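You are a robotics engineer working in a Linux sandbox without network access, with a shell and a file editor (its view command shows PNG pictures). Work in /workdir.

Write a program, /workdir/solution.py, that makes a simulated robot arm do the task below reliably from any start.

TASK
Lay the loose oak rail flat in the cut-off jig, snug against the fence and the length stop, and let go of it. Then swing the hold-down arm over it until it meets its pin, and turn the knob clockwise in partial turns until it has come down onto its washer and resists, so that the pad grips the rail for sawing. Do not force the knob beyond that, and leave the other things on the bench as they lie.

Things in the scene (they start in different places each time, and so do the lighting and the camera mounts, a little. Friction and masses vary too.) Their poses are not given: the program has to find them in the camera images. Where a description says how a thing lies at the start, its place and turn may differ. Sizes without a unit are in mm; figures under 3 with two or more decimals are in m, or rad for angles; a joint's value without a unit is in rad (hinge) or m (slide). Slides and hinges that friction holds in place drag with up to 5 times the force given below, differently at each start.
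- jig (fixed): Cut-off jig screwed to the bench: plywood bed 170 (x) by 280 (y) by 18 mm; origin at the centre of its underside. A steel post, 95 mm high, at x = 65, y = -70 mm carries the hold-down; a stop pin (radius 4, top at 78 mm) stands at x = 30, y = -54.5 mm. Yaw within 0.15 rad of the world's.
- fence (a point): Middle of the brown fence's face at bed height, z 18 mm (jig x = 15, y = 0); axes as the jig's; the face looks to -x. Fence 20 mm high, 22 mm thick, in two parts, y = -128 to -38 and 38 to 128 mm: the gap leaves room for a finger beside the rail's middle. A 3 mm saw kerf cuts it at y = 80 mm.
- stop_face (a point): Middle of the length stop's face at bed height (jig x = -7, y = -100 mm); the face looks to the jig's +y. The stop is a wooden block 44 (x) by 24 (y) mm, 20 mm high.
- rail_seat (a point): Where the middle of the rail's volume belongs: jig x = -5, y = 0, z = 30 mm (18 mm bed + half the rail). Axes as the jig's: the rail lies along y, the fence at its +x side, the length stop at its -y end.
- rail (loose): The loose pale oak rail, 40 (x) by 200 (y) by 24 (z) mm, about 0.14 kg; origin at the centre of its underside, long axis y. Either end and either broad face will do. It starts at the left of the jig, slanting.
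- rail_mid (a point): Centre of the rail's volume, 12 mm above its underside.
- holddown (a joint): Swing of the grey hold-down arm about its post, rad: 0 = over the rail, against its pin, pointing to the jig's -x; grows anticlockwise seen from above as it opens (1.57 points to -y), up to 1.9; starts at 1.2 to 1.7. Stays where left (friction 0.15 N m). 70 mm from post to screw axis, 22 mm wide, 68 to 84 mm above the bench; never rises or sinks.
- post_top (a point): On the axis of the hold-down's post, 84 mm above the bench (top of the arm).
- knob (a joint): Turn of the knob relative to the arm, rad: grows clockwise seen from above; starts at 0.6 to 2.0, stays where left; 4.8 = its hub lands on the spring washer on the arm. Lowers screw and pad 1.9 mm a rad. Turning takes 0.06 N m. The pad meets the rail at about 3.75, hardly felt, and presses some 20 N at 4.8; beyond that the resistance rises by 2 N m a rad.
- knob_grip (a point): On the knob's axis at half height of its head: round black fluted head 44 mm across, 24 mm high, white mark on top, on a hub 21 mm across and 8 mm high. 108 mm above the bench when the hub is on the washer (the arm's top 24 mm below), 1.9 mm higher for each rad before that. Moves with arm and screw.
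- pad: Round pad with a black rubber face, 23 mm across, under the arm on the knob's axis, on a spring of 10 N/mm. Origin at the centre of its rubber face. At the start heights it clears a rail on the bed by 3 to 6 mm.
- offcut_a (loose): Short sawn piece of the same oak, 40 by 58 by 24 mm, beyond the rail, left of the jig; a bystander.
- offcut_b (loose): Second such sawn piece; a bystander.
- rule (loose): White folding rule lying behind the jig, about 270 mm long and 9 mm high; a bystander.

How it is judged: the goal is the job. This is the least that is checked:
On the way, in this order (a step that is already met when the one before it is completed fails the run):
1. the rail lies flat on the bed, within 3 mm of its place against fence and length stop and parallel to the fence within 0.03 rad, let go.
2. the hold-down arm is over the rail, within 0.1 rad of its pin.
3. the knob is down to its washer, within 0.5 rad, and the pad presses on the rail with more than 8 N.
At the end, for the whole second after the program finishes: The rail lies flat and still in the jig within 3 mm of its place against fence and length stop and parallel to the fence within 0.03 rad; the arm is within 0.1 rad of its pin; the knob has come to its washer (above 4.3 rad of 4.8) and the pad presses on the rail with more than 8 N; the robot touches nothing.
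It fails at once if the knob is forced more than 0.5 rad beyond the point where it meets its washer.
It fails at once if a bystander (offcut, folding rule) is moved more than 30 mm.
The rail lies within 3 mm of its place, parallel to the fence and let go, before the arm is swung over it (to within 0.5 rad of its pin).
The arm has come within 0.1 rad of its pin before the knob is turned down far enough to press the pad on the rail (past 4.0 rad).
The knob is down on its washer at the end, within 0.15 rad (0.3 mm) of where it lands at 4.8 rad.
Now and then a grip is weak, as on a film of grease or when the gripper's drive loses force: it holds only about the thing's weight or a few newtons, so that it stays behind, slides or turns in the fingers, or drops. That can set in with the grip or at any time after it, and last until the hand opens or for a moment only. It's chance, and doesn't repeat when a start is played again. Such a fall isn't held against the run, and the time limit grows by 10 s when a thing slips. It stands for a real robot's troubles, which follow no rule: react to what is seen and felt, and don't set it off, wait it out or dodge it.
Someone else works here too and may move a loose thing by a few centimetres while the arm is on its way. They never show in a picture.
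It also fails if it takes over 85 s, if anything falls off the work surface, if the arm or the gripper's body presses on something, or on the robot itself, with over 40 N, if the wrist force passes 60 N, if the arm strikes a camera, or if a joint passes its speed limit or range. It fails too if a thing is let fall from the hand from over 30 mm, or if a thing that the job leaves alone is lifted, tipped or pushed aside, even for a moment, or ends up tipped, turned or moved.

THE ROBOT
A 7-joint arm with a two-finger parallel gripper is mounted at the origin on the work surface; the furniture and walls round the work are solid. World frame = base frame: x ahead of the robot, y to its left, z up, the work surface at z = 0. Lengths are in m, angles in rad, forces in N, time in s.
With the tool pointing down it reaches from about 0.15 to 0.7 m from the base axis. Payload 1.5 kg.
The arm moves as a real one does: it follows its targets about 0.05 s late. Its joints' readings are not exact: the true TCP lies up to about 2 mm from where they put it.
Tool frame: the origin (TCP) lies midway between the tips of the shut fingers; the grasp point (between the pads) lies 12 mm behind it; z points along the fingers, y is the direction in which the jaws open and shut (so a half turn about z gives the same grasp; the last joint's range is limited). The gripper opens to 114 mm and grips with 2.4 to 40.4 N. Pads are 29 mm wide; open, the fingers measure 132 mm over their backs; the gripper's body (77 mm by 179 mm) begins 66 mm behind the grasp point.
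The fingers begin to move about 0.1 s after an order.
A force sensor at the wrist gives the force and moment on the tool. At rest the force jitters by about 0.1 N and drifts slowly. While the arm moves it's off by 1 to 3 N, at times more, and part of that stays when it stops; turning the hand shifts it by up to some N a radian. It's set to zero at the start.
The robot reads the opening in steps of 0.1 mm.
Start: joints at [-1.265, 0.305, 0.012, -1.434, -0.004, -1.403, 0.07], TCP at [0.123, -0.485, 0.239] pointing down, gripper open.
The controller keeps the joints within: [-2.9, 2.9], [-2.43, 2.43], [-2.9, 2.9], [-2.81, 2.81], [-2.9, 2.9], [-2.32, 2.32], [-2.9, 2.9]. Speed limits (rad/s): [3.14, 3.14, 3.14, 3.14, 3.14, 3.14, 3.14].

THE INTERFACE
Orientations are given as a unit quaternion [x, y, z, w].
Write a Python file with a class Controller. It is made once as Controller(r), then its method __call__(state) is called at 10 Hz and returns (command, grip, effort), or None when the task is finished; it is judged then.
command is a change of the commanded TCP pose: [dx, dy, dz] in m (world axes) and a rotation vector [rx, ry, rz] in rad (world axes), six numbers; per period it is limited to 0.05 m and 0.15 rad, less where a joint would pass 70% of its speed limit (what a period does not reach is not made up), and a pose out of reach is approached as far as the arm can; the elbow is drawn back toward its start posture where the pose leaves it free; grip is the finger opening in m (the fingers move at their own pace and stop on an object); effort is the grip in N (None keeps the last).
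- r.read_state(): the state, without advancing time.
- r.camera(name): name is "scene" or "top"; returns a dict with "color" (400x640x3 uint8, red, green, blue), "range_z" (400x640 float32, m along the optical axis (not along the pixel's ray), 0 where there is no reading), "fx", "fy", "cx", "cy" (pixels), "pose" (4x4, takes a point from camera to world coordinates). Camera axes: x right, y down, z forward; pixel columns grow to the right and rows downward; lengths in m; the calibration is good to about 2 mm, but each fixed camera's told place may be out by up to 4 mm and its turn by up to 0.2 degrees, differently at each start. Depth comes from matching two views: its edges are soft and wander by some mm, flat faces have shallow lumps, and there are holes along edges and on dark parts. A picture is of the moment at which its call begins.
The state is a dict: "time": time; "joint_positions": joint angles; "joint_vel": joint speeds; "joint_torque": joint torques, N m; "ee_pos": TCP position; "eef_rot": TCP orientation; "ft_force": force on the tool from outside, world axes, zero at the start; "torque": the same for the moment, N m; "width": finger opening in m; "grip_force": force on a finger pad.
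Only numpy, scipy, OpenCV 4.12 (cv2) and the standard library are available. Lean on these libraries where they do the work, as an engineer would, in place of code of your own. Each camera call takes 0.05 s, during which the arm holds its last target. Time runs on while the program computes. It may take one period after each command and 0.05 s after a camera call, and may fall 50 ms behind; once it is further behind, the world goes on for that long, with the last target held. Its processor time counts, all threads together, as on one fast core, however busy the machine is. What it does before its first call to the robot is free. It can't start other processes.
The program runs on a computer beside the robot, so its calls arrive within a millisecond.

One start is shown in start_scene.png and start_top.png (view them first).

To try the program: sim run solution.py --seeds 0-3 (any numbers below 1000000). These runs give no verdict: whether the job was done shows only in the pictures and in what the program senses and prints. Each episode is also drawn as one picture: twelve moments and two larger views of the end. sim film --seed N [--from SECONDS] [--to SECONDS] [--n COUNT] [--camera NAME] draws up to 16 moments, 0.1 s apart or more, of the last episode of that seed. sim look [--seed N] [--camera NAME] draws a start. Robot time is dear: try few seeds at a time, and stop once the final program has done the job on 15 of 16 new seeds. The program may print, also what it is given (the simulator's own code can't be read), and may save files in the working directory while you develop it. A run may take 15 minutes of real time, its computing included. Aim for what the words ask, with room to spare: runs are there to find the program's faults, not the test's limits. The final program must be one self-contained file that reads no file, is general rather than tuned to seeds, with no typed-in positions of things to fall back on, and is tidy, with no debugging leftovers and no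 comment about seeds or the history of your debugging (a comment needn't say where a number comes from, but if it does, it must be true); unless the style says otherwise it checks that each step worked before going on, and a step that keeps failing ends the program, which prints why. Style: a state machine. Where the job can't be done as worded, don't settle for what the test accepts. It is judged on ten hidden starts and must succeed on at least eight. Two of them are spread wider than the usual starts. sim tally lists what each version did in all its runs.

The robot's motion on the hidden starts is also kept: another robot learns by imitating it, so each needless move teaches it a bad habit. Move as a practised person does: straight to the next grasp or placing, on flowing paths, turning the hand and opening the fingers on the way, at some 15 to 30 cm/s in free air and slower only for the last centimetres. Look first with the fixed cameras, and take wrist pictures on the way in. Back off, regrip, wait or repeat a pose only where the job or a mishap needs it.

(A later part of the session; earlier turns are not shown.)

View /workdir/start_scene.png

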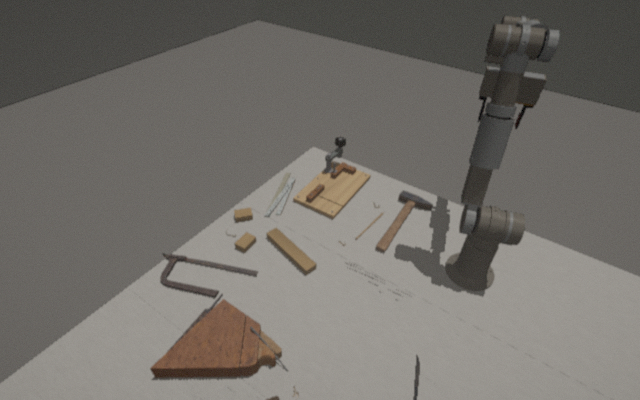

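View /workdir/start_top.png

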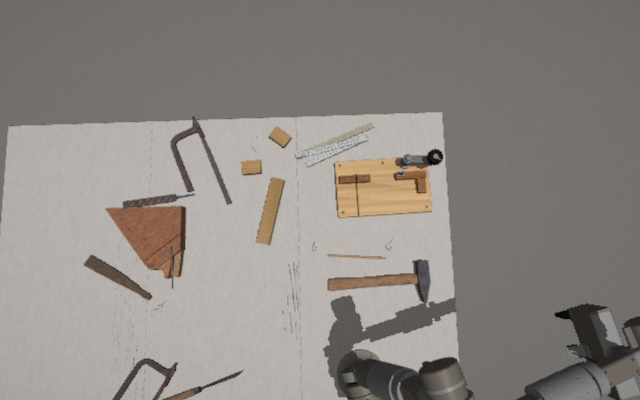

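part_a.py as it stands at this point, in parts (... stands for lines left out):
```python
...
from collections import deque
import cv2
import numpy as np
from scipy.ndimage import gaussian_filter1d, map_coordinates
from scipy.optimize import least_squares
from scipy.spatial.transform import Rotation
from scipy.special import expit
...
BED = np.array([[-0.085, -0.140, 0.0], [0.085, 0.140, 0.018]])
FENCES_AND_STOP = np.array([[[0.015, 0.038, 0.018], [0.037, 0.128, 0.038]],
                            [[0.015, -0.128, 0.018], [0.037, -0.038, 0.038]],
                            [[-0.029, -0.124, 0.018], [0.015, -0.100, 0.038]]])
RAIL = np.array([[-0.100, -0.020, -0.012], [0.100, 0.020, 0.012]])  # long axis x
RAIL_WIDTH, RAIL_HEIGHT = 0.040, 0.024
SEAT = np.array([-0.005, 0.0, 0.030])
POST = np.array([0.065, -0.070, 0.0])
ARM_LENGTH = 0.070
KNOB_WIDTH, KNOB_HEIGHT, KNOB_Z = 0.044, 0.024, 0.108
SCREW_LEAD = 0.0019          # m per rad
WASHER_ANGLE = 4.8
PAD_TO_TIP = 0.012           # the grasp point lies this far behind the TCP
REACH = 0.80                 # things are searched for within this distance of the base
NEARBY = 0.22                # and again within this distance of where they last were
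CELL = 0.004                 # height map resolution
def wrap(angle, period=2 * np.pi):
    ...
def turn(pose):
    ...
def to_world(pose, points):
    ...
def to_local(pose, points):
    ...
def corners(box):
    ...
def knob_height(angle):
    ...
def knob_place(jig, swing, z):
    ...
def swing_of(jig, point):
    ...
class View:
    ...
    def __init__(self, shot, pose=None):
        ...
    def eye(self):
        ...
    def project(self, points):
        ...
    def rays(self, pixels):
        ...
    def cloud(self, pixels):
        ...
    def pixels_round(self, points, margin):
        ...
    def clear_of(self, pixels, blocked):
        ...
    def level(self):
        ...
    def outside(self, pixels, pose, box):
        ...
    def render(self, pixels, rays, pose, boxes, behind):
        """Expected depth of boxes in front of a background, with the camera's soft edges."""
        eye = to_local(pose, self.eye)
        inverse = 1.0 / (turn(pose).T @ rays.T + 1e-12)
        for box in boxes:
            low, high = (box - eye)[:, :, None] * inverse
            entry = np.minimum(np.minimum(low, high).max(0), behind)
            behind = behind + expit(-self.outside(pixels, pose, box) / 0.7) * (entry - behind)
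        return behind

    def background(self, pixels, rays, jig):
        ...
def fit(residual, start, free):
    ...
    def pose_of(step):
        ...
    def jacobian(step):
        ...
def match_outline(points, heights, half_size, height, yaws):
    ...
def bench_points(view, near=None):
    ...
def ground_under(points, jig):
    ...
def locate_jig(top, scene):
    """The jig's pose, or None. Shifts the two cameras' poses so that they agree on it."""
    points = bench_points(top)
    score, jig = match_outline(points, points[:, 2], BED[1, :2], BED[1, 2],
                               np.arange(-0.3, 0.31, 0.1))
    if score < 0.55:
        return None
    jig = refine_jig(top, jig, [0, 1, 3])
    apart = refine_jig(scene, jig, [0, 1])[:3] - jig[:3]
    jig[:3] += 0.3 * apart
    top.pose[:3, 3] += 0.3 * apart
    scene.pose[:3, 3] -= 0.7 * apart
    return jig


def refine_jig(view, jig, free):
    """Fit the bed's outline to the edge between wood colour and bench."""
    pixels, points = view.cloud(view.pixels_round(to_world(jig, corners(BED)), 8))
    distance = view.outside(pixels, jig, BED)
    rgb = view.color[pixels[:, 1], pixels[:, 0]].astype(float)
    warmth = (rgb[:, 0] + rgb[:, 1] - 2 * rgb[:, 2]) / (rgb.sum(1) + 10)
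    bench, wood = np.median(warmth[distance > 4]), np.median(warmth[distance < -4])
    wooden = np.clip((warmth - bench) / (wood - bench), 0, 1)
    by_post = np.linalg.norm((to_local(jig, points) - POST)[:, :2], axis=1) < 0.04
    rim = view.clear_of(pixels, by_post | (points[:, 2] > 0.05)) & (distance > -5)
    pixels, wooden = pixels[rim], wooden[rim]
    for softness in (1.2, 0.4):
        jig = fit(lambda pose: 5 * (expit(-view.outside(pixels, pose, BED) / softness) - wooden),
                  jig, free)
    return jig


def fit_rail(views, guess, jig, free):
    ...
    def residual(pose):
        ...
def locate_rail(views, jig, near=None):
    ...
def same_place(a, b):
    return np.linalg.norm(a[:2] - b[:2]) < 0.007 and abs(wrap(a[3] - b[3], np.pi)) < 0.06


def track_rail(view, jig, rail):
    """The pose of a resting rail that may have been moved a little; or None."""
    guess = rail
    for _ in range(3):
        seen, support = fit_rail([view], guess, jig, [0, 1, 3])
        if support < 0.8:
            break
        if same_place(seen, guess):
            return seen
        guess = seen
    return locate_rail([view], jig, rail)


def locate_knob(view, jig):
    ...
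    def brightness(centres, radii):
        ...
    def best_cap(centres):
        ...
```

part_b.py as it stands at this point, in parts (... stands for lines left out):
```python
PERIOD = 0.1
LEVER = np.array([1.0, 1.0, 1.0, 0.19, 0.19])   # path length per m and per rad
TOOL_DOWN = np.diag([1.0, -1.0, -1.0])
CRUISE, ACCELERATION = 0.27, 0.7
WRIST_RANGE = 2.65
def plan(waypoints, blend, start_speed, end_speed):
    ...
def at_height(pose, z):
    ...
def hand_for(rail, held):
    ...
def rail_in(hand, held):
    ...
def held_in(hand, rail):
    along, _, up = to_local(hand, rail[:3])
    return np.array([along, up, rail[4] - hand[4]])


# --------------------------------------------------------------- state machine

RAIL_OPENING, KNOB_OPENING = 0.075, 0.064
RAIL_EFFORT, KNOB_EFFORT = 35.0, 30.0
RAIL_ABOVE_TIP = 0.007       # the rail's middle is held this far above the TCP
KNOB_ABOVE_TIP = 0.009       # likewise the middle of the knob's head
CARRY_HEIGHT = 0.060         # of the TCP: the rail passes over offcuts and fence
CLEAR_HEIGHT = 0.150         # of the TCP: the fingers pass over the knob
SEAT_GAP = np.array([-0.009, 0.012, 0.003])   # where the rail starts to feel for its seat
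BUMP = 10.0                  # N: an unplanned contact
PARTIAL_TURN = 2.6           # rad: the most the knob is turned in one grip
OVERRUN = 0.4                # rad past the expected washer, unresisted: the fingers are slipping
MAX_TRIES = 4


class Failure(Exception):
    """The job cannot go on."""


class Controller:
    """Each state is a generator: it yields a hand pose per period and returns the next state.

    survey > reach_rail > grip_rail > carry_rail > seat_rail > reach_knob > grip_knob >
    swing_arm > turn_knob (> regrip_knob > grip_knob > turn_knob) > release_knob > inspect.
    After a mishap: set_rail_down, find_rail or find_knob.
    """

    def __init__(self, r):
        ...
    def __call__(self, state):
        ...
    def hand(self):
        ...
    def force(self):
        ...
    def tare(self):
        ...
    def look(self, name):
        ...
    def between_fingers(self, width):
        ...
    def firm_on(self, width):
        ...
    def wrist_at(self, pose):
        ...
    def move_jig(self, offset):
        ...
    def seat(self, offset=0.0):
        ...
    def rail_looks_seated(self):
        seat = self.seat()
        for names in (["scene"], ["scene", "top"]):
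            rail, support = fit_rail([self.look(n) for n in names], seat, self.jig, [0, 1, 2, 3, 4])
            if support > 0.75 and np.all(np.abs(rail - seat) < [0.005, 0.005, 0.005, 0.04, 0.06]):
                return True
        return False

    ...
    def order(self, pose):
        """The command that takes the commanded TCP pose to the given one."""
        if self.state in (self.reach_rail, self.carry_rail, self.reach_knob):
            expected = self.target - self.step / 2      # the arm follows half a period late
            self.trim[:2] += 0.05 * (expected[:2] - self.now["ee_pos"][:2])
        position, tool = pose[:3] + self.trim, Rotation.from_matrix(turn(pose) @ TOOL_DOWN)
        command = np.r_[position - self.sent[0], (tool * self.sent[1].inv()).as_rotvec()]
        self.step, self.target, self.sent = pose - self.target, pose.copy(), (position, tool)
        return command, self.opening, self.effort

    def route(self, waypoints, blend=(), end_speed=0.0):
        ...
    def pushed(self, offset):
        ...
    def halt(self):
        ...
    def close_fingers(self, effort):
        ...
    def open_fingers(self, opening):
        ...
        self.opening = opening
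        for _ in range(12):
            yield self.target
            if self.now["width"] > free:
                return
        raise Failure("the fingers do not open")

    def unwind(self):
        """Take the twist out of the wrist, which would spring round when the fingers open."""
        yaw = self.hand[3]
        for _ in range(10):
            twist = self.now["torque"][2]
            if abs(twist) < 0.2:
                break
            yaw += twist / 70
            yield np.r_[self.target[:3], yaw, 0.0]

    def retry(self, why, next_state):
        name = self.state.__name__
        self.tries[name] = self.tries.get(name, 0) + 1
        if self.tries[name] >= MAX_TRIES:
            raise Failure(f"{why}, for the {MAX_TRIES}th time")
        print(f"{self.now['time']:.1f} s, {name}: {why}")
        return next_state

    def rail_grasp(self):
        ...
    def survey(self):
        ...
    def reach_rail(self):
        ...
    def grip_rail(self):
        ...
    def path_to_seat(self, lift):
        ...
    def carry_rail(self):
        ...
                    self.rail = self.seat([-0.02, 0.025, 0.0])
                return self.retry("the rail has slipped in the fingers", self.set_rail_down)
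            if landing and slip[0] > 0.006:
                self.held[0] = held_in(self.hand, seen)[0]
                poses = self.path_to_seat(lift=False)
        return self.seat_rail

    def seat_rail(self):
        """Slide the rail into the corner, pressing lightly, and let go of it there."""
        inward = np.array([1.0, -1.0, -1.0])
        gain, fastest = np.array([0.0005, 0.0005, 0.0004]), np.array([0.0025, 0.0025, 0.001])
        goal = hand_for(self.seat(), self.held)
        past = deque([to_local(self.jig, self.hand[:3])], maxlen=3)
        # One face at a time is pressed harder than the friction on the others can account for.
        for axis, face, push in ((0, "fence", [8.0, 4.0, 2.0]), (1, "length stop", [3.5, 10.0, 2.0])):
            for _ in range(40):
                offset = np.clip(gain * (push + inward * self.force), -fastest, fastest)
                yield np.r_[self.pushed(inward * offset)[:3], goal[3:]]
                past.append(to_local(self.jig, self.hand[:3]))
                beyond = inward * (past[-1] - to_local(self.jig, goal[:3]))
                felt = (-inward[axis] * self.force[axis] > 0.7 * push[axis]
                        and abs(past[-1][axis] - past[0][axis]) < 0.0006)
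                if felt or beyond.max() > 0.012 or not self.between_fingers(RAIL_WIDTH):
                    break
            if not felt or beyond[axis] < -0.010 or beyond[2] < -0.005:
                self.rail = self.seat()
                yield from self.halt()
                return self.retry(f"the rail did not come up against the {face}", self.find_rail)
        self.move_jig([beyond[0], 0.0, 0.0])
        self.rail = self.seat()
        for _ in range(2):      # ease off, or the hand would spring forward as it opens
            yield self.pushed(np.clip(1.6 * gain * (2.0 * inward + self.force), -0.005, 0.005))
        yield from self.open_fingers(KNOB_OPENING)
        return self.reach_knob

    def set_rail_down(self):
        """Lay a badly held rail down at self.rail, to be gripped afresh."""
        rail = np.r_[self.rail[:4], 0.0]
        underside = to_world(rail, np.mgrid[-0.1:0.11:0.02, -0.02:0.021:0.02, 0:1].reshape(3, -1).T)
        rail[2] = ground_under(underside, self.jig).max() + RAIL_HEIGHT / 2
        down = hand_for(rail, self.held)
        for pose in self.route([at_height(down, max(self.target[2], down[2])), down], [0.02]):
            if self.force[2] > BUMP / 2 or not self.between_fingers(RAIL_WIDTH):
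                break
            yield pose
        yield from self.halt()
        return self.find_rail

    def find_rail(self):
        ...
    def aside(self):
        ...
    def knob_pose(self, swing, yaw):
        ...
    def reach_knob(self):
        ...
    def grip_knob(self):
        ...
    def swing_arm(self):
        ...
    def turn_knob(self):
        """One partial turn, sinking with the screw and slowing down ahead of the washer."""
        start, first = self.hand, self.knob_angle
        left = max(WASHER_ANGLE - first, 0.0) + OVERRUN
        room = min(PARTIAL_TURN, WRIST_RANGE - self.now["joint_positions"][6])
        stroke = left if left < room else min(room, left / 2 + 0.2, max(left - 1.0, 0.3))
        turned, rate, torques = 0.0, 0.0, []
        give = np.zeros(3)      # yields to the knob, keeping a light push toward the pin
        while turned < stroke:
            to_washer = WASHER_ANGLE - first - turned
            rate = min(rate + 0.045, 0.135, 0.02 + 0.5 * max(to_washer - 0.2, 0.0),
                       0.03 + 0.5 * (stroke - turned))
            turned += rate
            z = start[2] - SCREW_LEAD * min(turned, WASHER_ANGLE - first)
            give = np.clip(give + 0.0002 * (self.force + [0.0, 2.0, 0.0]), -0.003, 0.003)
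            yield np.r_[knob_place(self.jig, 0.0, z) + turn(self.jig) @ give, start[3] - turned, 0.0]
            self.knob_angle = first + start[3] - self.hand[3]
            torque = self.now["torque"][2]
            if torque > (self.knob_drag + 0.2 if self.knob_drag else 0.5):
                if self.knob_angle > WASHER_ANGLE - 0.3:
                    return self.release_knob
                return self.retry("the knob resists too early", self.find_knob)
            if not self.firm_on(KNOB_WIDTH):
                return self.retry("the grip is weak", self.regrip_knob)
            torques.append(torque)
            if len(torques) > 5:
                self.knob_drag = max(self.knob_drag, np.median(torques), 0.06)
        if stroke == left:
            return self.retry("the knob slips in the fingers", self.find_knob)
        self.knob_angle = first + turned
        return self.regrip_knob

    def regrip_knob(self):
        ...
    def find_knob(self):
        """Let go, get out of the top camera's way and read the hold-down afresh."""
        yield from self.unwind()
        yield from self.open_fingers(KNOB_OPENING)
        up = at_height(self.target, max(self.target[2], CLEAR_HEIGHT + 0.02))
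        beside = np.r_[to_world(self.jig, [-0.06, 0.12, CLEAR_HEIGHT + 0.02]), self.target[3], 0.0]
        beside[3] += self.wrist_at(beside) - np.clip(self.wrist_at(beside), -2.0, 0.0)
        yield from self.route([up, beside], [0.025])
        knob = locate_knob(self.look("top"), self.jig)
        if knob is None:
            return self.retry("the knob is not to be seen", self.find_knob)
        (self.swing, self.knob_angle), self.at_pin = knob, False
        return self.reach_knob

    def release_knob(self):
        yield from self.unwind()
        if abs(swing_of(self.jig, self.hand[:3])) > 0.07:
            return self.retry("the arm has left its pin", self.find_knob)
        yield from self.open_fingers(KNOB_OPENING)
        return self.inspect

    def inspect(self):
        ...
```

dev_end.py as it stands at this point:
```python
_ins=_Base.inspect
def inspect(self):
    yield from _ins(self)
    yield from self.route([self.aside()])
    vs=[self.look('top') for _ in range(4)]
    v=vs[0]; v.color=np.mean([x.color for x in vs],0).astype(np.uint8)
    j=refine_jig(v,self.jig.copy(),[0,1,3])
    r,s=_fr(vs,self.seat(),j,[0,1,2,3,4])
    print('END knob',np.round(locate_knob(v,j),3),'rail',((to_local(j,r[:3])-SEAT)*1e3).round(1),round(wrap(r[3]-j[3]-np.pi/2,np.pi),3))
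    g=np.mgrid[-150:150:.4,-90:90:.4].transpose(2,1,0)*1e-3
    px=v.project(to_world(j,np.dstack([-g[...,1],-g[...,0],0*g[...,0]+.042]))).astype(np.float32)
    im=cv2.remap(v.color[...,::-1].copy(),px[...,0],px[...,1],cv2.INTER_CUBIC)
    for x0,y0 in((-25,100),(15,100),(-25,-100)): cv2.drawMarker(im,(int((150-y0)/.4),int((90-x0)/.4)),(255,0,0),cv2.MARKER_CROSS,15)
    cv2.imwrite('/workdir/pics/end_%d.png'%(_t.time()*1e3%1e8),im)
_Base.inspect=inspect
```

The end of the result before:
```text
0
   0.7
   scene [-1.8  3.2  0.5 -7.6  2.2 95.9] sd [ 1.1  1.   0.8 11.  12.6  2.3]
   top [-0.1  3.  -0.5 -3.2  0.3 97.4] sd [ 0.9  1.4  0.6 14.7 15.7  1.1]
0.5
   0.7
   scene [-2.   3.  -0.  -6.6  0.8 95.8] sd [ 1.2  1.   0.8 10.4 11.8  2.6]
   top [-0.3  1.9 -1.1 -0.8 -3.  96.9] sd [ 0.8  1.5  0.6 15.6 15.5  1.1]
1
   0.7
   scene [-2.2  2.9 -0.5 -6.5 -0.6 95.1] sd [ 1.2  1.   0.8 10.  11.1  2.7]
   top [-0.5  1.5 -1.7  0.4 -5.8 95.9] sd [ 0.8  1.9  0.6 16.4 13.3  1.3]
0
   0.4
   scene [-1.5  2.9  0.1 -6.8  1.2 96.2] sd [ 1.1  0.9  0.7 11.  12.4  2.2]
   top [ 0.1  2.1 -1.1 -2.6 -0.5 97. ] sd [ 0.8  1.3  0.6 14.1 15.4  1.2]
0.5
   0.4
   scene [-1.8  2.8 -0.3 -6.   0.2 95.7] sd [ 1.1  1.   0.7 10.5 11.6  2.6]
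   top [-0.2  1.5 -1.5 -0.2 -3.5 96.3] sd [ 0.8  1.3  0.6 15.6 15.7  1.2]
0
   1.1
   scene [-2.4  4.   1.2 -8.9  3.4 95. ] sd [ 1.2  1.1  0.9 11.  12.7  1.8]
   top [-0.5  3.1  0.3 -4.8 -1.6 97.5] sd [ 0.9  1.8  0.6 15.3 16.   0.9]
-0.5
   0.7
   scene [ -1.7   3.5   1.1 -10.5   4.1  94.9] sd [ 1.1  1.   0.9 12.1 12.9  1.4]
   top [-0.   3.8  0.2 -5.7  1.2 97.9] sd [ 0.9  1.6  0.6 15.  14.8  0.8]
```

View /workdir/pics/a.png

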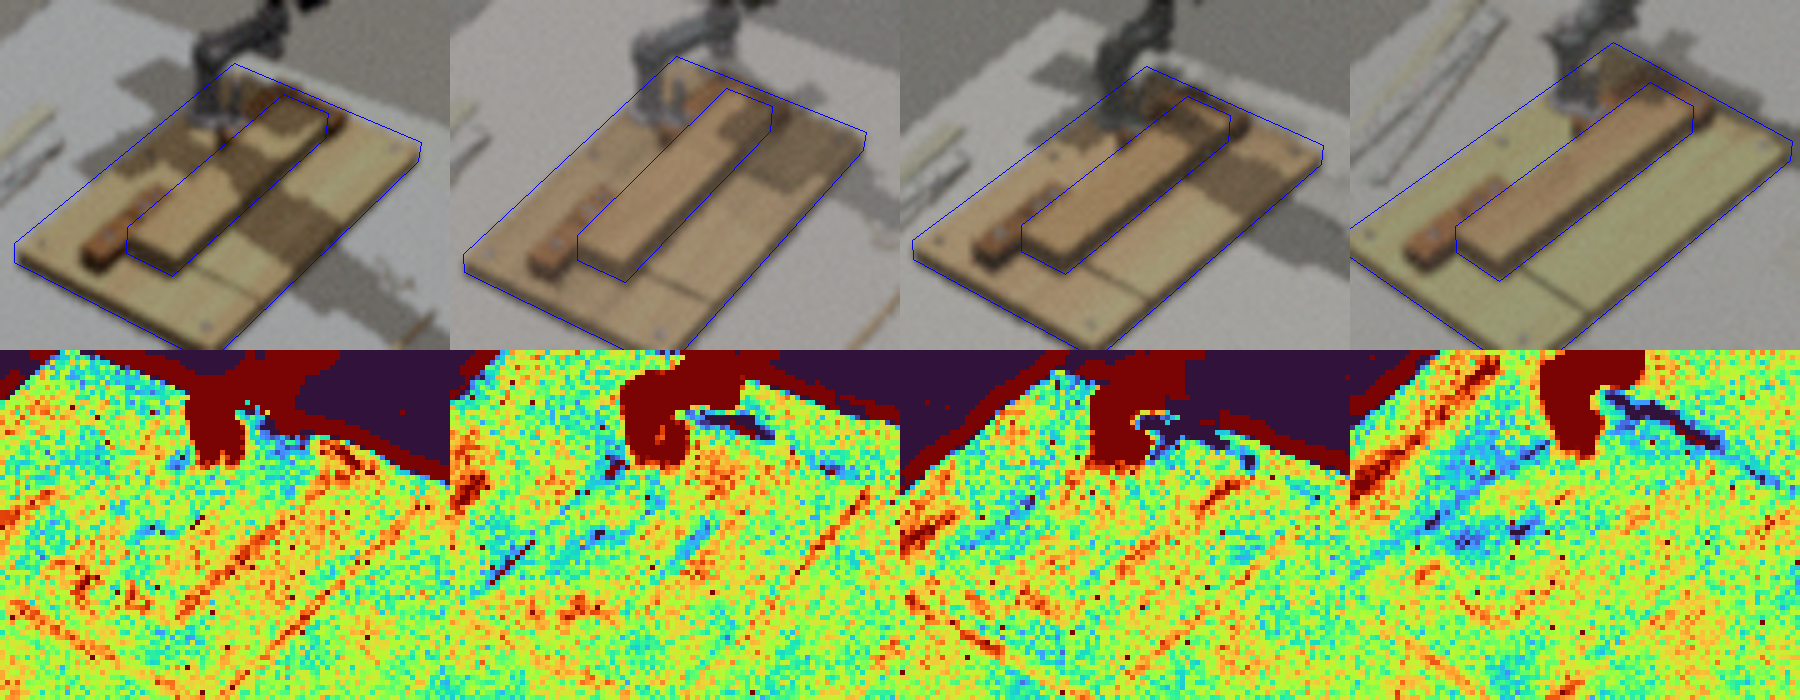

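```bash
cd /workdir; python3 - <<'E'
s=open('part_a.py').read()
def rep(a,b):
    global s
    assert s.count(a)==1,a
    s=s.replace(a,b)
rep("    jig = refine_jig(top, jig, [0, 1, 3])\n    apart = refine_jig(scene, jig, [0, 1])[:3] - jig[:3]","    jig = jig_from_colour(top, jig)\n    apart = jig_from_depth(scene, jig)[:3] - jig[:3]")
rep("def refine_jig(view, jig, free):","def jig_from_colour(view, jig):")
rep("jig, free)\n    return jig\n",'''jig, [0, 1, 3])
    return jig


def jig_from_depth(view, jig):
    """Fit the jig's place to a depth picture; for a slanting view, whose outline is in shade."""
    pixels, points = view.cloud(view.pixels_round(to_world(jig, corners(BED)), 6))
    pixels = pixels[view.clear_of(pixels, (points[:, 2] > 0.05) | (points[:, 2] < -0.01))]
    rays, depth = view.rays(pixels), view.depth[pixels[:, 1], pixels[:, 0]]
    return fit(lambda pose: (view.background(pixels, rays, pose) - depth) / 0.004, jig, [0, 1])
''')
rep("/ 0.7) * (entry","/ 0.5) * (entry")
open('part_a.py','w').write(s)
E
cat > t4.py <<'E'
import pickle,glob,time
from part_a import *
np.set_printoptions(precision=1,suppress=True,linewidth=150)
for f in sorted(glob.glob('data/log_14[34]*')):
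    d=pickle.load(open(f,'rb'));T,S=View(d['shots'][0][2]),View(d['shots'][1][2]);T.level();S.level();t=time.time()
    j=locate_jig(T,S);t=time.time()-t;seat=np.r_[to_world(j,SEAT),j[3]+np.pi/2,0]
    r=locate_rail([T],j);r2=locate_rail([S],j,r);o=[]
    for n,st,c in d['shots']:
      if st['time']>10 and n=='scene':
        r3,s=fit_rail([View(c,S.pose)],seat,j,[0,1,2,3,4]);o.append(np.r_[(to_local(j,r3[:3])-SEAT)*1e3,(r3-seat)[3:]*1e3])
    print(round(t,2),(r2-r)[:2]*1e3,*o,'touch corr',(d['jig']-j)[:2]*1e3)
E
OMP_NUM_THREADS=1 python3 t4.py
```

```text
0.06 [ 0.2 -4.7] [ 1.  -3.1 -1.8 -0.1  7.9] [ 1.2 -2.6 -2.  -6.5 -7. ] touch corr [-1.9  0.1]
0.05 [-0.3 -0.4] [-0.3 -2.1 -0.1 -7.4  0.6] [ 0.  -0.9 -0.2 -4.2  2.7] touch corr [-1.8  3.2]
0.05 [-3.2  0.5] [ -1.5   1.9   0.2   7.5 -21.3] [-1.8  1.5 -0.  -2.  -2.6] touch corr [-3.1  1. ]
0.05 [-1.1  2. ] [  1.1   2.1   0.7 -10.8  18. ] [  0.9  -0.3   1.6 -21.2  14.8] touch corr [-2.1  3.6]
0.05 [ 0.8 -1.9] [  0.2   0.8   0.5 -22.5  -8.6] [-1.1  0.7 -0.7 -7.8 10.9] touch corr [2.1 3.1]
0.05 [-1.9 -4.1] [ 0.6 -1.3 -1.1  9.  -5.7] [ 1.5 -2.1  0.3 -6.6  0.3] touch corr [0.4 0.2]
```

```bash
cd /workdir; python3 - <<'E'
s=open('part_a.py').read()
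def rep(a,b):
    global s
    assert s.count(a)==1,a
    s=s.replace(a,b)
rep("< 0.007 and","< 0.009 and")
open('part_a.py','w').write(s)
s=open('part_b.py').read()
rep("[0.005, 0.005, 0.005, 0.04, 0.06]","[0.006, 0.006, 0.006, 0.04, 0.06]")
i=s.index("    def unwind(self):");j=s.index("    def retry(")
s=s[:i]+'''    def ease_off(self, keep=0.0):
        """Take load and twist off the hand, which would spring away when the fingers open."""
        yaw = self.hand[3]
        for _ in range(5):
            load, twist = self.force - keep, self.now["torque"][2]
            if np.abs(load).max() < 2.0 and abs(twist) < 0.2:
                break
            yaw += twist / 70
            offset = np.clip(load * [0.0008, 0.0008, 0.0003], -0.004, 0.004)
            yield np.r_[self.pushed(offset)[:3], yaw, self.target[4]]

'''+s[j:]
s=s.replace("self.unwind()","self.ease_off()")
i=s.index("    def seat_rail(self):");j=s.index("    def set_rail_down(")
s=s[:i]+'''    def seat_rail(self):
        """Slide the rail into the corner, pressing lightly, and let go of it there."""
        inward = np.array([1.0, -1.0, -1.0])
        fastest = np.array([0.0025, 0.0025, 0.001])
        goal = hand_for(self.seat(), self.held)

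        def beyond(pose):
            """How far a hand pose is past the goal, toward fence, length stop and bed."""
            return inward * ((pose - goal)[:3] @ turn(self.jig))

        past = deque([beyond(self.hand)], maxlen=3)
        # One face at a time is pressed harder than friction on the other two can account for.
        for axis, face, push in ((0, "fence", [9.0, 3.0, 1.5]), (1, "length stop", [3.0, 11.0, 1.5])):
            for _ in range(40):
                advance = np.clip(0.0005 * (push + inward * self.force), -fastest, fastest)
                advance[0] = max(advance[0], past[-1][0] - beyond(self.target)[0])
                yield np.r_[self.pushed(inward * advance)[:3], goal[3:]]
                past.append(beyond(self.hand))
                pressed = np.maximum(-inward * self.force, 0.0)
                felt = (pressed[axis] > max(0.6 * push[axis], 0.53 * pressed.sum())
                        and abs(past[-1][axis] - past[0][axis]) < 0.0006)
                if felt or past[-1].max() > 0.014 or not self.between_fingers(RAIL_WIDTH):
                    break
            if not felt or past[-1][axis] < -0.012 or past[-1][2] < -0.005:
                self.rail = self.seat()
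                yield from self.ease_off()
                return self.retry(f"the rail did not come up against the {face}", self.find_rail)
        self.move_jig([past[-1][0], 0.0, 0.0])
        self.rail = self.seat()
        yield from self.ease_off(keep=-inward * [1.5, 2.0, 1.0])
        yield from self.open_fingers(KNOB_OPENING)
        return self.reach_knob

'''+s[j:]
rep("(self.force + [0.0, 2.0, 0.0])","(self.force + [0.0, 1.0, 0.0])")
open('part_b.py','w').write(s)
E
sed -i 's/refine_jig(v,self.jig.copy(),\[0,1,3\])/jig_from_colour(v,self.jig.copy())/' dev_end.py
cat > dev_fault.py <<'E'
_c2=Controller.__call__
def _call2(s,st):
    out=_c2(s,st)
    if out is None: return out
    cmd,g,e=out; n=s.state.__name__
    f=s.__dict__.setdefault('flt',dict(on=0,done=False))
    if not f['done'] and not f['on']:
        y=to_local(s.jig,s.hand[:3])[1]
        if {'dropmid':n=='carry_rail' and y<190,'dropjig':n=='carry_rail' and y<60,'knob':n=='turn_knob' and s.knob_angle>3.9,
            'stay':n=='carry_rail','seat':n=='seat_rail' and y<7,'swing':n=='swing_arm' and y>-120}[FAULT]:
            f['on']=1; print('INJECT',st['time'])
    if f['on'] and not f['done']:
        f['on']+=1
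        if g>0.01: f['done']=True
        elif FAULT=='knob': g=0.0455; 
        elif FAULT=='swing': e=2.4
        elif FAULT=='seat': g=0.0415
        else:
            g=0.046
            if f['on']>4: f['done']=True
    return cmd,g,e
Controller.__call__=_call2
if FAULT=='knob':
    _Base.firm_on=lambda s,w: s.between_fingers(w)
E
run(){ (cat part_a.py part_b.py dev_tail.py dev_end.py; echo "FAULT='$1'"; cat dev_fault.py) > dev_$1.py; sim run dev_$1.py --seeds $2 | cut -c1-140; }
run dropmid 8; run dropjig 9; run knob 10; run seat 11
```

```text
seed 8: ran (33.22 s, 0.33 s of it while the program computed)
  peaks (forces smoothed over 0.04 s; joint_speed as a share of its limit): {'wrist_N': 11.89, 'joint_speed': 0.45}; upsets: ['rail was move
  printed:
       fit 1 [0, 1, 2, 3, 4] d(mm along,across,up) [-0.4  1.5 -0.2] [0.026 0.019] sup 0.98
    0.0 -> reach_rail  hand [-487.9 -497.7  238.3] F [0. 0. 0.] Mz -0.01 k 1.37 sw 1.31 drag 0.00
       fit 1 [0, 1, 3] d(mm along,across,up) [ 4.4 11.7  0. ] [0.018 0.   ] sup 0.98
       fit 1 [0, 1, 3] d(mm along,across,up) [-0. -0.  0.] [0. 0.] sup 0.98
    3.9 s, reach_rail: the rail has moved
       fit 1 [0, 1, 3] d(mm along,across,up) [1.2 0.4 0. ] [0.001 0.   ] sup 0.99
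    4.8 -> grip_rail  hand [-37.5 250.8   6.4] F [-0.3  0.4 -0.5] Mz -0.01 k 1.37 sw 1.31 drag 0.00
    5.3 -> carry_rail  hand [-39.4 252.2   4.8] F [-0.1 -0.1 -0.4] Mz 0.00 k 1.37 sw 1.31 drag 0.00
    INJECT 5.3083
    5.5 s, carry_rail: the rail slipped out
    5.5 -> find_rail  hand [-40.5 251.6   9.6] F [-0.2 -0.2 -1.1] Mz -0.01 k 1.37 sw 1.31 drag 0.00
       fit 2 [0, 1, 2, 3, 4] d(mm along,across,up) [ 2.7 -1.4 -0.4] [ 0.048 -0.004] sup 0.96
    6.8 -> reach_rail  hand [-39.4 254.5 149.3] F [-0.7  0.1 -0.2] Mz -0.01 k 1.37 sw 1.31 drag 0.00
       fit 1 [0, 1, 3] d(mm along,across,up) [ 0.5 -0.1  0. ] [0.001 0.   ] sup 0.99
       fit 1 [0, 1, 3] d(mm along,across,up) [ 0.6 -0.   0. ] [-0.  0.] sup 0.99
    8.1 -> grip_rail  hand [-38.8 250.    6.5] F [-0.9  0.5 -0. ] Mz -0.01 k 1.37 sw 1.31 drag 0.00
    8.6 -> carry_rail  hand [-40.2 250.    4.7] F [ 0.3 -0.   0.7] Mz -0.02 k 1.37 sw 1.31 drag 0.00
       fit 1 [0, 1, 2, 4] d(mm along,across,up) [-0.7 -0.7 -0.4] [0.    0.019] sup 0.92
       fit 1 [0, 1, 2, 4] d(mm along,across,up) [ 2.2  1.4 -4.1] [ 0.   -0.04] sup 0.87
    11.0 -> seat_rail  hand [-15.6  14.   28.2] F [-0.8  0.6  2.7] Mz 0.00 k 1.37 sw 1.31 drag 0.00
    11.9 s, seat_rail: the rail did not come up against the fence
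    11.9 -> find_rail  hand [-7.9  8.2 30.5] F [-0.8 -0.7  0. ] Mz 0.01 k 1.37 sw 1.31 drag 0.00
       fit 2 [0, 1, 2, 3, 4] d(mm along,across,up) [ 1.9  3.  -0.3] [-0.022  0.006] sup 0.96
    13.1 -> reach_rail  hand [-10.7  10.4 148.9] F [-0.1  0.   0.1] Mz 0.01 k 1.37 sw 1.31 drag 0.00
       fit 1 [0, 1, 3] d(mm along,across,up) [ 2.2 -0.5  0. ] [0.006 0.   ] sup 0.94
       fit 1 [0, 1, 3] d(mm along,across,up) [1.2 0.5 0. ] [0.001 0.   ] sup 0.97
    14.3 -> grip_rail  hand [-7.8  5.7 24.6] F [-0.   0.   0.3] Mz -0.01 k 1.37 sw 1.31 drag 0.00
    14.8 -> seat_rail  hand [-8.8  5.9 22.7] F [-0.7  0.2  2.9] Mz 0.00 k 1.37 sw 1.31 drag 0.00
    16.4 -> reach_knob  hand [-2.5 -7.5 24.8] F [-0.4 -0.2 -0.5] Mz -0.00 k 1.37 sw 1.31 drag 0.00
       fit 1 [0, 1, 2, 3, 4] d(mm along,across,up) [-1.  -1.3 -1.1] [-0.011 -0.006] sup 0.99
    19.6 -> grip_knob  hand [  46.4 -135.7  107.8] F [-0.6  1.1 -0.7] Mz 0.00 k 1.37 sw 1.31 drag 0.00
    20.1 -> swing_arm  hand [  48.6 -133.3  104.9] F [ 2.9  0.  -2.4] Mz 0.02 k 1.37 sw 1.31 drag 0.00
    22.8 -> turn_knob  hand [ -2.9 -70.1 104.8] F [ 3.3 -9.6 -7.3] Mz 0.10 k 1.44 sw 0.00 drag 0.00
    24.6 -> regrip_knob  hand [ -6.4 -72.1 100.7] F [-1.4 -1.3 -1. ] Mz 0.08 k 3.55 sw 0.00 drag 0.08
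    26.3 -> grip_knob  hand [ -4.9 -67.5 100.9] F [-0.2 -0.  -0.6] Mz -0.01 k 3.55 sw 0.00 drag 0.08
    26.5 -> turn_knob  hand [ -6.9 -68.3 101.2] F [-0.3 -1.2 -0.6] Mz 0.00 k 3.55 sw 0.00 drag 0.08
    28.4 -> release_knob  hand [ -3.7 -67.8  98.9] F [-0.4 -2.4  3.6] Mz 0.47 k 4.77 sw 0.00 drag 0.11
    29.1 -> inspect  hand [ -4.9 -68.4 100. ] F [-0.2  0.1 -0.4] Mz 0.00 k 4.77 sw 0.00 drag 0.11
       fit 1 [0, 1, 2, 3, 4] d(mm along,across,up) [ 0.8 -0.3 -1.6] [ 0.001 -0.026] sup 0.94
    done: the rail is seated, the arm at its pin and the knob on its washer
    END knob [-0.012  4.758] rail [ 0.7  0.9 -0.9] 0.01
    /workdir/data/log_14529097.pkl
    31.6 -> None  hand [-248.4 -245.4  220.3] F [0.4 0.6 0.2] Mz 0.01 k 4.77 sw 0.00 drag 0.11
seed 8 drawn, picture: /workdir/pics/film_16_8.png
1 run
seed 9: ran (28.8 s, 0.3 s of it while the program computed)
  peaks (forces smoothed over 0.04 s; joint_speed as a share of its limit): {'wrist_N': 12.67, 'joint_speed': 0.44}; upsets: ['rail was move
  printed:
       fit 1 [0, 1, 2, 3, 4] d(mm along,across,up) [-0.7  2.4  0.4] [-0.016  0.033] sup 0.96
    0.0 -> reach_rail  hand [-476.7 -385.   238.3] F [0. 0. 0.] Mz -0.00 k 1.53 sw 1.35 drag 0.00
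       fit 1 [0, 1, 3] d(mm along,across,up) [-12.8 -19.7   0. ] [-0.003  0.   ] sup 0.91
       fit 1 [0, 1, 3] d(mm along,across,up) [-0.  0.  0.] [-0.001  0.   ] sup 0.91
    3.8 s, reach_rail: the rail has moved
       fit 1 [0, 1, 3] d(mm along,across,up) [ 0.2 -0.   0. ] [-0.003  0.   ] sup 0.95
    4.7 -> grip_rail  hand [ -9.4 288.7   6.8] F [ 0.1 -0.2  0.2] Mz -0.00 k 1.53 sw 1.35 drag 0.00
    5.2 -> carry_rail  hand [-11.  288.1   4.7] F [-0.3  0.1 -0.6] Mz 0.02 k 1.53 sw 1.35 drag 0.00
    INJECT 5.1833
    5.4 s, carry_rail: the rail slipped out
    5.4 -> find_rail  hand [-11.8 288.    9.7] F [-0.  -0.1 -1.1] Mz -0.00 k 1.53 sw 1.35 drag 0.00
       fit 2 [0, 1, 2, 3, 4] d(mm along,across,up) [ 2.7 -0.  -0.9] [-0.011  0.021] sup 0.95
    6.7 -> reach_rail  hand [ -9.9 289.2 149.3] F [0.1 0.1 0.1] Mz -0.00 k 1.53 sw 1.35 drag 0.00
       fit 1 [0, 1, 3] d(mm along,across,up) [-0.7  0.9  0. ] [-0.005  0.   ] sup 0.97
       fit 1 [0, 1, 3] d(mm along,across,up) [1.1 0.7 0. ] [-0.026  0.   ] sup 0.94
    8.0 -> grip_rail  hand [ -9.7 289.1   6.5] F [-0.1  0.   0. ] Mz 0.00 k 1.53 sw 1.35 drag 0.00
    8.5 -> carry_rail  hand [-11.4 288.8   4.7] F [0.  0.  0.6] Mz 0.01 k 1.53 sw 1.35 drag 0.00
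       fit 1 [0, 1, 2, 4] d(mm along,across,up) [-0.1  0.8 -2. ] [0.    0.019] sup 0.88
       fit 1 [0, 1, 2, 4] d(mm along,across,up) [-1.7  2.5  1.8] [ 0.    -0.033] sup 0.85
    10.9 -> seat_rail  hand [-15.6  14.5  27.3] F [ 0.5 -0.3 -0.3] Mz 0.01 k 1.53 sw 1.35 drag 0.00
    12.7 -> reach_knob  hand [-2.2 -4.1 25.1] F [ 0.5 -0.3  0.9] Mz 0.01 k 1.53 sw 1.35 drag 0.00
       fit 1 [0, 1, 2, 3, 4] d(mm along,across,up) [-2.1 -1.  -0.7] [ 0.018 -0.008] sup 0.97
    15.9 -> grip_knob  hand [  49.8 -137.2  107.8] F [-0.5 -0.5 -0.2] Mz 0.00 k 1.53 sw 1.35 drag 0.00
    16.3 -> swing_arm  hand [  51.3 -134.8  104.3] F [ 0.4 -0.6 -1.2] Mz -0.01 k 1.53 sw 1.35 drag 0.00
    19.1 -> turn_knob  hand [ -2.1 -70.1 104.1] F [  1.4 -12.6  -1.3] Mz 0.11 k 1.59 sw 0.00 drag 0.00
    20.8 -> regrip_knob  hand [ -6.1 -72.9 100.3] F [-1.2 -1.4 -0.1] Mz 0.07 k 3.61 sw 0.00 drag 0.09
    22.3 -> grip_knob  hand [ -3.8 -68.1 100.9] F [-0.4  0.  -0.3] Mz 0.00 k 3.61 sw 0.00 drag 0.09
    22.5 -> turn_knob  hand [ -5.9 -68.6 101.2] F [-0.3 -1.  -0.5] Mz 0.01 k 3.61 sw 0.00 drag 0.09
    24.3 -> release_knob  hand [ -3.4 -68.6  98.9] F [-0.1 -0.6  5.1] Mz 0.37 k 4.76 sw 0.00 drag 0.10
    24.7 -> inspect  hand [ -2.6 -68.2 101.2] F [ 0.2 -0.  -0.1] Mz -0.00 k 4.76 sw 0.00 drag 0.10
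       fit 1 [0, 1, 2, 3, 4] d(mm along,across,up) [1.3 1.  1.4] [ 0.009 -0.011] sup 0.92
    done: the rail is seated, the arm at its pin and the knob on its washer
    END knob [-0.012  4.73 ] rail [ 0.3  1.9 -1.4] -0.006
    /workdir/data/log_14573579.pkl
    27.2 -> None  hand [-250.  -248.   220.4] F [-0.2 -0.6 -0.3] Mz -0.01 k 4.76 sw 0.00 drag 0.10
seed 9 drawn, picture: /workdir/pics/film_17_9.png
1 run
seed 10: ran (34.98 s, 0.33 s of it while the program computed)
  peaks (forces smoothed over 0.04 s; joint_speed as a share of its limit): {'wrist_N': 9.62, 'joint_speed': 0.52}
  printed:
       fit 1 [0, 1, 2, 3, 4] d(mm along,across,up) [-0.2  2.3  0.1] [ 0.005 -0.   ] sup 0.97
    0.0 -> reach_rail  hand [-341.6 -551.5  238.3] F [0. 0. 0.] Mz 0.01 k 1.63 sw 1.25 drag 0.00
       fit 1 [0, 1, 3] d(mm along,across,up) [-0.1 -1.   0. ] [-0.021  0.   ] sup 0.97
       fit 1 [0, 1, 3] d(mm along,across,up) [ 0.5 -0.   0. ] [-0.01  0.  ] sup 0.98
    4.6 -> grip_rail  hand [-152.4  239.9    7.2] F [ 0.4 -0.9 -0.1] Mz -0.01 k 1.63 sw 1.25 drag 0.00
    5.1 -> carry_rail  hand [-153.6  240.2    4.9] F [ 0.1  0.2 -0.6] Mz 0.01 k 1.63 sw 1.25 drag 0.00
       fit 1 [0, 1, 2, 4] d(mm along,across,up) [-0.  -1.5  1.4] [ 0.    -0.014] sup 0.91
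       fit 1 [0, 1, 2, 4] d(mm along,across,up) [0.2 1.2 0. ] [0.    0.022] sup 0.9
    7.6 -> seat_rail  hand [-14.4  12.9  27.5] F [ 0.3 -0.1  1. ] Mz -0.00 k 1.63 sw 1.25 drag 0.00
    9.3 -> reach_knob  hand [-3.6 -7.9 26.2] F [ 0.6 -0.2  1.5] Mz 0.01 k 1.63 sw 1.25 drag 0.00
       fit 1 [0, 1, 2, 3, 4] d(mm along,across,up) [-1.  -0.4 -0.9] [ 0.004 -0.003] sup 0.98
    12.4 -> grip_knob  hand [  43.7 -136.1  107.3] F [-0.3  0.1  0.3] Mz 0.01 k 1.63 sw 1.25 drag 0.00
    12.8 -> swing_arm  hand [  44.1 -134.8  104.2] F [ 1.7  0.2 -1. ] Mz 0.01 k 1.63 sw 1.25 drag 0.00
    15.2 -> turn_knob  hand [ -5.7 -70.  104.1] F [ 0.2 -6.9 -2.7] Mz 0.08 k 1.68 sw 0.00 drag 0.00
    16.9 -> regrip_knob  hand [ -4.8 -69.5 100.3] F [-0.4 -1.3 -0.5] Mz 0.09 k 3.67 sw 0.00 drag 0.10
    18.4 -> grip_knob  hand [ -3.9 -68.3 101. ] F [-0.5 -0.   0. ] Mz 0.02 k 3.67 sw 0.00 drag 0.10
    18.6 -> turn_knob  hand [ -6.1 -69.2 101.2] F [-0.8 -0.7 -0.2] Mz 0.04 k 3.67 sw 0.00 drag 0.10
    INJECT 19.05
    22.6 s, turn_knob: the knob slips in the fingers
    22.6 -> find_knob  hand [ -2.6 -67.2  96.2] F [ 1.5 -0.1 -0.1] Mz 0.02 k 5.22 sw 0.00 drag 0.10
    25.9 -> reach_knob  hand [-59.8 119.8 172.1] F [ 0.3 -0.2 -0.1] Mz 0.01 k 4.16 sw -0.00 drag 0.10
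    27.5 -> grip_knob  hand [ -4.4 -68.8 101.9] F [-0.4  0.3 -0.1] Mz 0.00 k 4.16 sw -0.00 drag 0.10
    27.9 -> swing_arm  hand [ -5.  -70.4 100.7] F [-0.6 -0.9  0.2] Mz 0.02 k 4.16 sw -0.00 drag 0.10
    28.6 -> turn_knob  hand [ -5.1 -70.  100.6] F [ 1.7 -8.  -1.1] Mz 0.10 k 4.18 sw 0.00 drag 0.10
    30.3 -> release_knob  hand [ -5.  -70.4  99.5] F [-0.7 -0.2 -0.2] Mz 0.37 k 4.82 sw 0.00 drag 0.12
    30.8 -> inspect  hand [-10.2 -69.4  99. ] F [-2.   0.1  0.5] Mz 0.04 k 4.82 sw 0.00 drag 0.12
       fit 1 [0, 1, 2, 3, 4] d(mm along,across,up) [ 0.6 -0.8 -1.4] [-0.017  0.   ] sup 0.96
    done: the rail is seated, the arm at its pin and the knob on its washer
    END knob [-0.008  4.766] rail [ 1.6  1.2 -0.7] -0.013
    /workdir/data/log_14607710.pkl
    33.4 -> None  hand [-250.2 -248.9  220.3] F [-1.4  0.9 -0.1] Mz 0.01 k 4.82 sw 0.00 drag 0.12
seed 10 drawn, picture: /workdir/pics/film_18_10.png
1 run
seed 11: ran (38.98 s, 0.48 s of it while the program computed)
  peaks (forces smoothed over 0.04 s; joint_speed as a share of its limit): {'wrist_N': 12.43, 'joint_speed': 0.46}
  printed:
       fit 1 [0, 1, 2, 3, 4] d(mm along,across,up) [-1.5  2.1 -0.9] [-0.051  0.004] sup 0.96
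    0.0 -> reach_rail  hand [-295.9 -579.   238.3] F [0. 0. 0.] Mz -0.01 k 1.26 sw 1.51 drag 0.00
       fit 1 [0, 1, 3] d(mm along,across,up) [ 0.4 -2.2  0. ] [0.012 0.   ] sup 0.99
       fit 1 [0, 1, 3] d(mm along,across,up) [ 1.6 -2.2  0. ] [0.009 0.   ] sup 0.98
    4.7 -> grip_rail  hand [-121.6  274.3    7.2] F [-0.3 -0.  -0.1] Mz -0.01 k 1.26 sw 1.51 drag 0.00
    5.2 -> carry_rail  hand [-122.9  274.     4.9] F [ 0.  -0.2 -0.1] Mz -0.00 k 1.26 sw 1.51 drag 0.00
       fit 1 [0, 1, 2, 4] d(mm along,across,up) [ 1.9 -1.8  1. ] [ 0.    -0.027] sup 0.97
       fit 1 [0, 1, 2, 4] d(mm along,across,up) [ 5.1 -2.4  1.9] [ 0.    -0.035] sup 0.91
    7.5 -> seat_rail  hand [-15.3  12.3  28.1] F [-0.2 -0.7  0.4] Mz -0.00 k 1.26 sw 1.51 drag 0.00
    INJECT 7.5333
    9.2 s, seat_rail: the rail did not come up against the length stop
    9.2 -> find_rail  hand [ -3.3 -19.4  30.7] F [-1.4  0.7  1.5] Mz -0.05 k 1.26 sw 1.51 drag 0.00
       fit 2 [0, 1, 2, 3, 4] d(mm along,across,up) [-0.2 -0.  -0.7] [-0.015 -0.002] sup 0.95
    10.4 -> reach_rail  hand [ -5.7 -18.4 149. ] F [-0.3  0.3 -0.1] Mz -0.01 k 1.26 sw 1.51 drag 0.00
       fit 1 [0, 1, 3] d(mm along,across,up) [ 1.3 -0.3  0. ] [0.013 0.   ] sup 0.96
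       fit 1 [0, 1, 3] d(mm along,across,up) [ 2.3 -1.3  0. ] [0.004 0.   ] sup 0.99
    11.7 -> grip_rail  hand [-5.5  0.7 24.9] F [ 0.1 -0.1 -0.7] Mz 0.02 k 1.26 sw 1.51 drag 0.00
    12.2 -> seat_rail  hand [-4.6 -0.2 23.4] F [-0.   0.2 -0. ] Mz 0.01 k 1.26 sw 1.51 drag 0.00
    13.2 s, seat_rail: the rail did not come up against the length stop
    13.2 -> find_rail  hand [ -4.1 -17.9  19.9] F [-1.3 -0.  -1. ] Mz 0.01 k 1.26 sw 1.51 drag 0.00
       fit 2 [0, 1, 2, 3, 4] d(mm along,across,up) [-0.6  0.7 -1. ] [-0.006 -0.001] sup 0.95
    14.5 -> reach_rail  hand [ -6.  -18.1 149.1] F [ 0.1 -0.4  0.1] Mz 0.00 k 1.26 sw 1.51 drag 0.00
       fit 1 [0, 1, 3] d(mm along,across,up) [ 2.8 -0.9  0. ] [0.003 0.   ] sup 0.97
       fit 1 [0, 1, 3] d(mm along,across,up) [ 1.8 -1.3  0. ] [0.005 0.   ] sup 0.97
    15.7 -> grip_rail  hand [-5.9  0.4 24.9] F [ 0.2 -0.4  0.2] Mz 0.00 k 1.26 sw 1.51 drag 0.00
    16.2 -> seat_rail  hand [-4.7 -0.5 23.5] F [0.1 0.2 0.5] Mz 0.00 k 1.26 sw 1.51 drag 0.00
    17.4 s, seat_rail: the rail did not come up against the length stop
    17.4 -> find_rail  hand [ -4.1 -19.   21.6] F [-0.1  0.6 -1.7] Mz 0.00 k 1.26 sw 1.51 drag 0.00
       fit 2 [0, 1, 2, 3, 4] d(mm along,across,up) [-1.6  0.9 -1.7] [-0.009  0.005] sup 0.97
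    18.7 -> reach_rail  hand [ -7.7 -15.9 149.1] F [-0.   0.3  0.3] Mz -0.01 k 1.26 sw 1.51 drag 0.00
       fit 1 [0, 1, 3] d(mm along,across,up) [ 0.4 -0.8  0. ] [-0.003  0.   ] sup 0.98
       fit 1 [0, 1, 3] d(mm along,across,up) [ 0.1 -1.2  0. ] [0.002 0.   ] sup 0.98
    19.9 -> grip_rail  hand [-7.  -1.  24.8] F [0.1 0.2 0. ] Mz -0.00 k 1.26 sw 1.51 drag 0.00
    20.4 -> seat_rail  hand [-5.8 -1.3 23.5] F [ 0.1 -0.1 -0. ] Mz 0.00 k 1.26 sw 1.51 drag 0.00
    22.0 -> reach_knob  hand [-1.9 -5.2 25.5] F [-0.   0.3  0.2] Mz -0.01 k 1.26 sw 1.51 drag 0.00
       fit 1 [0, 1, 2, 3, 4] d(mm along,across,up) [-1.7 -0.5 -0.9] [-0.001  0.012] sup 0.99
    25.3 -> grip_knob  hand [  60.4 -138.4  108.1] F [ 0.2 -0.6 -0.6] Mz -0.00 k 1.26 sw 1.51 drag 0.00
    25.8 -> swing_arm  hand [  62.4 -136.9  105.2] F [ 3.9  0.1 -1.9] Mz 0.04 k 1.26 sw 1.51 drag 0.00
    28.4 -> turn_knob  hand [ -2.  -70.  105.2] F [ 5.9 -9.1 -6.1] Mz 0.11 k 1.29 sw 0.00 drag 0.00
    30.2 -> regrip_knob  hand [ -7.  -72.8 101. ] F [-0.7 -1.9 -1.1] Mz 0.07 k 3.46 sw 0.00 drag 0.09
    32.1 -> grip_knob  hand [ -4.7 -67.6 101.6] F [ 0.1 -0.   0.1] Mz -0.00 k 3.46 sw 0.00 drag 0.09
    32.3 -> turn_knob  hand [ -6.5 -69.4 101.6] F [-1.1 -1.6  0.5] Mz 0.01 k 3.46 sw 0.00 drag 0.09
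    34.3 -> release_knob  hand [ -4.5 -68.5  99.2] F [ 0.1 -1.7 -0.8] Mz 0.60 k 4.77 sw 0.00 drag 0.10
    34.8 -> inspect  hand [ -4.  -69.  100.1] F [ 0.2  0.3 -0.1] Mz -0.01 k 4.77 sw 0.00 drag 0.10
       fit 1 [0, 1, 2, 3, 4] d(mm along,across,up) [ 1.7  0.  -0.9] [-0.003 -0.02 ] sup 0.97
    done: the rail is seated, the arm at its pin and the knob on its washer
    END knob [-0.006  4.737] rail [ 0.5  0.2 -1.1] -0.007
    /workdir/data/log_14642270.pkl
    37.3 -> None  hand [-250.4 -247.7  220.1] F [-0.3 -0.4  0.1] Mz -0.01 k 4.77 sw 0.00 drag 0.10
seed 11 drawn, picture: /workdir/pics/film_19_11.png
1 run
```

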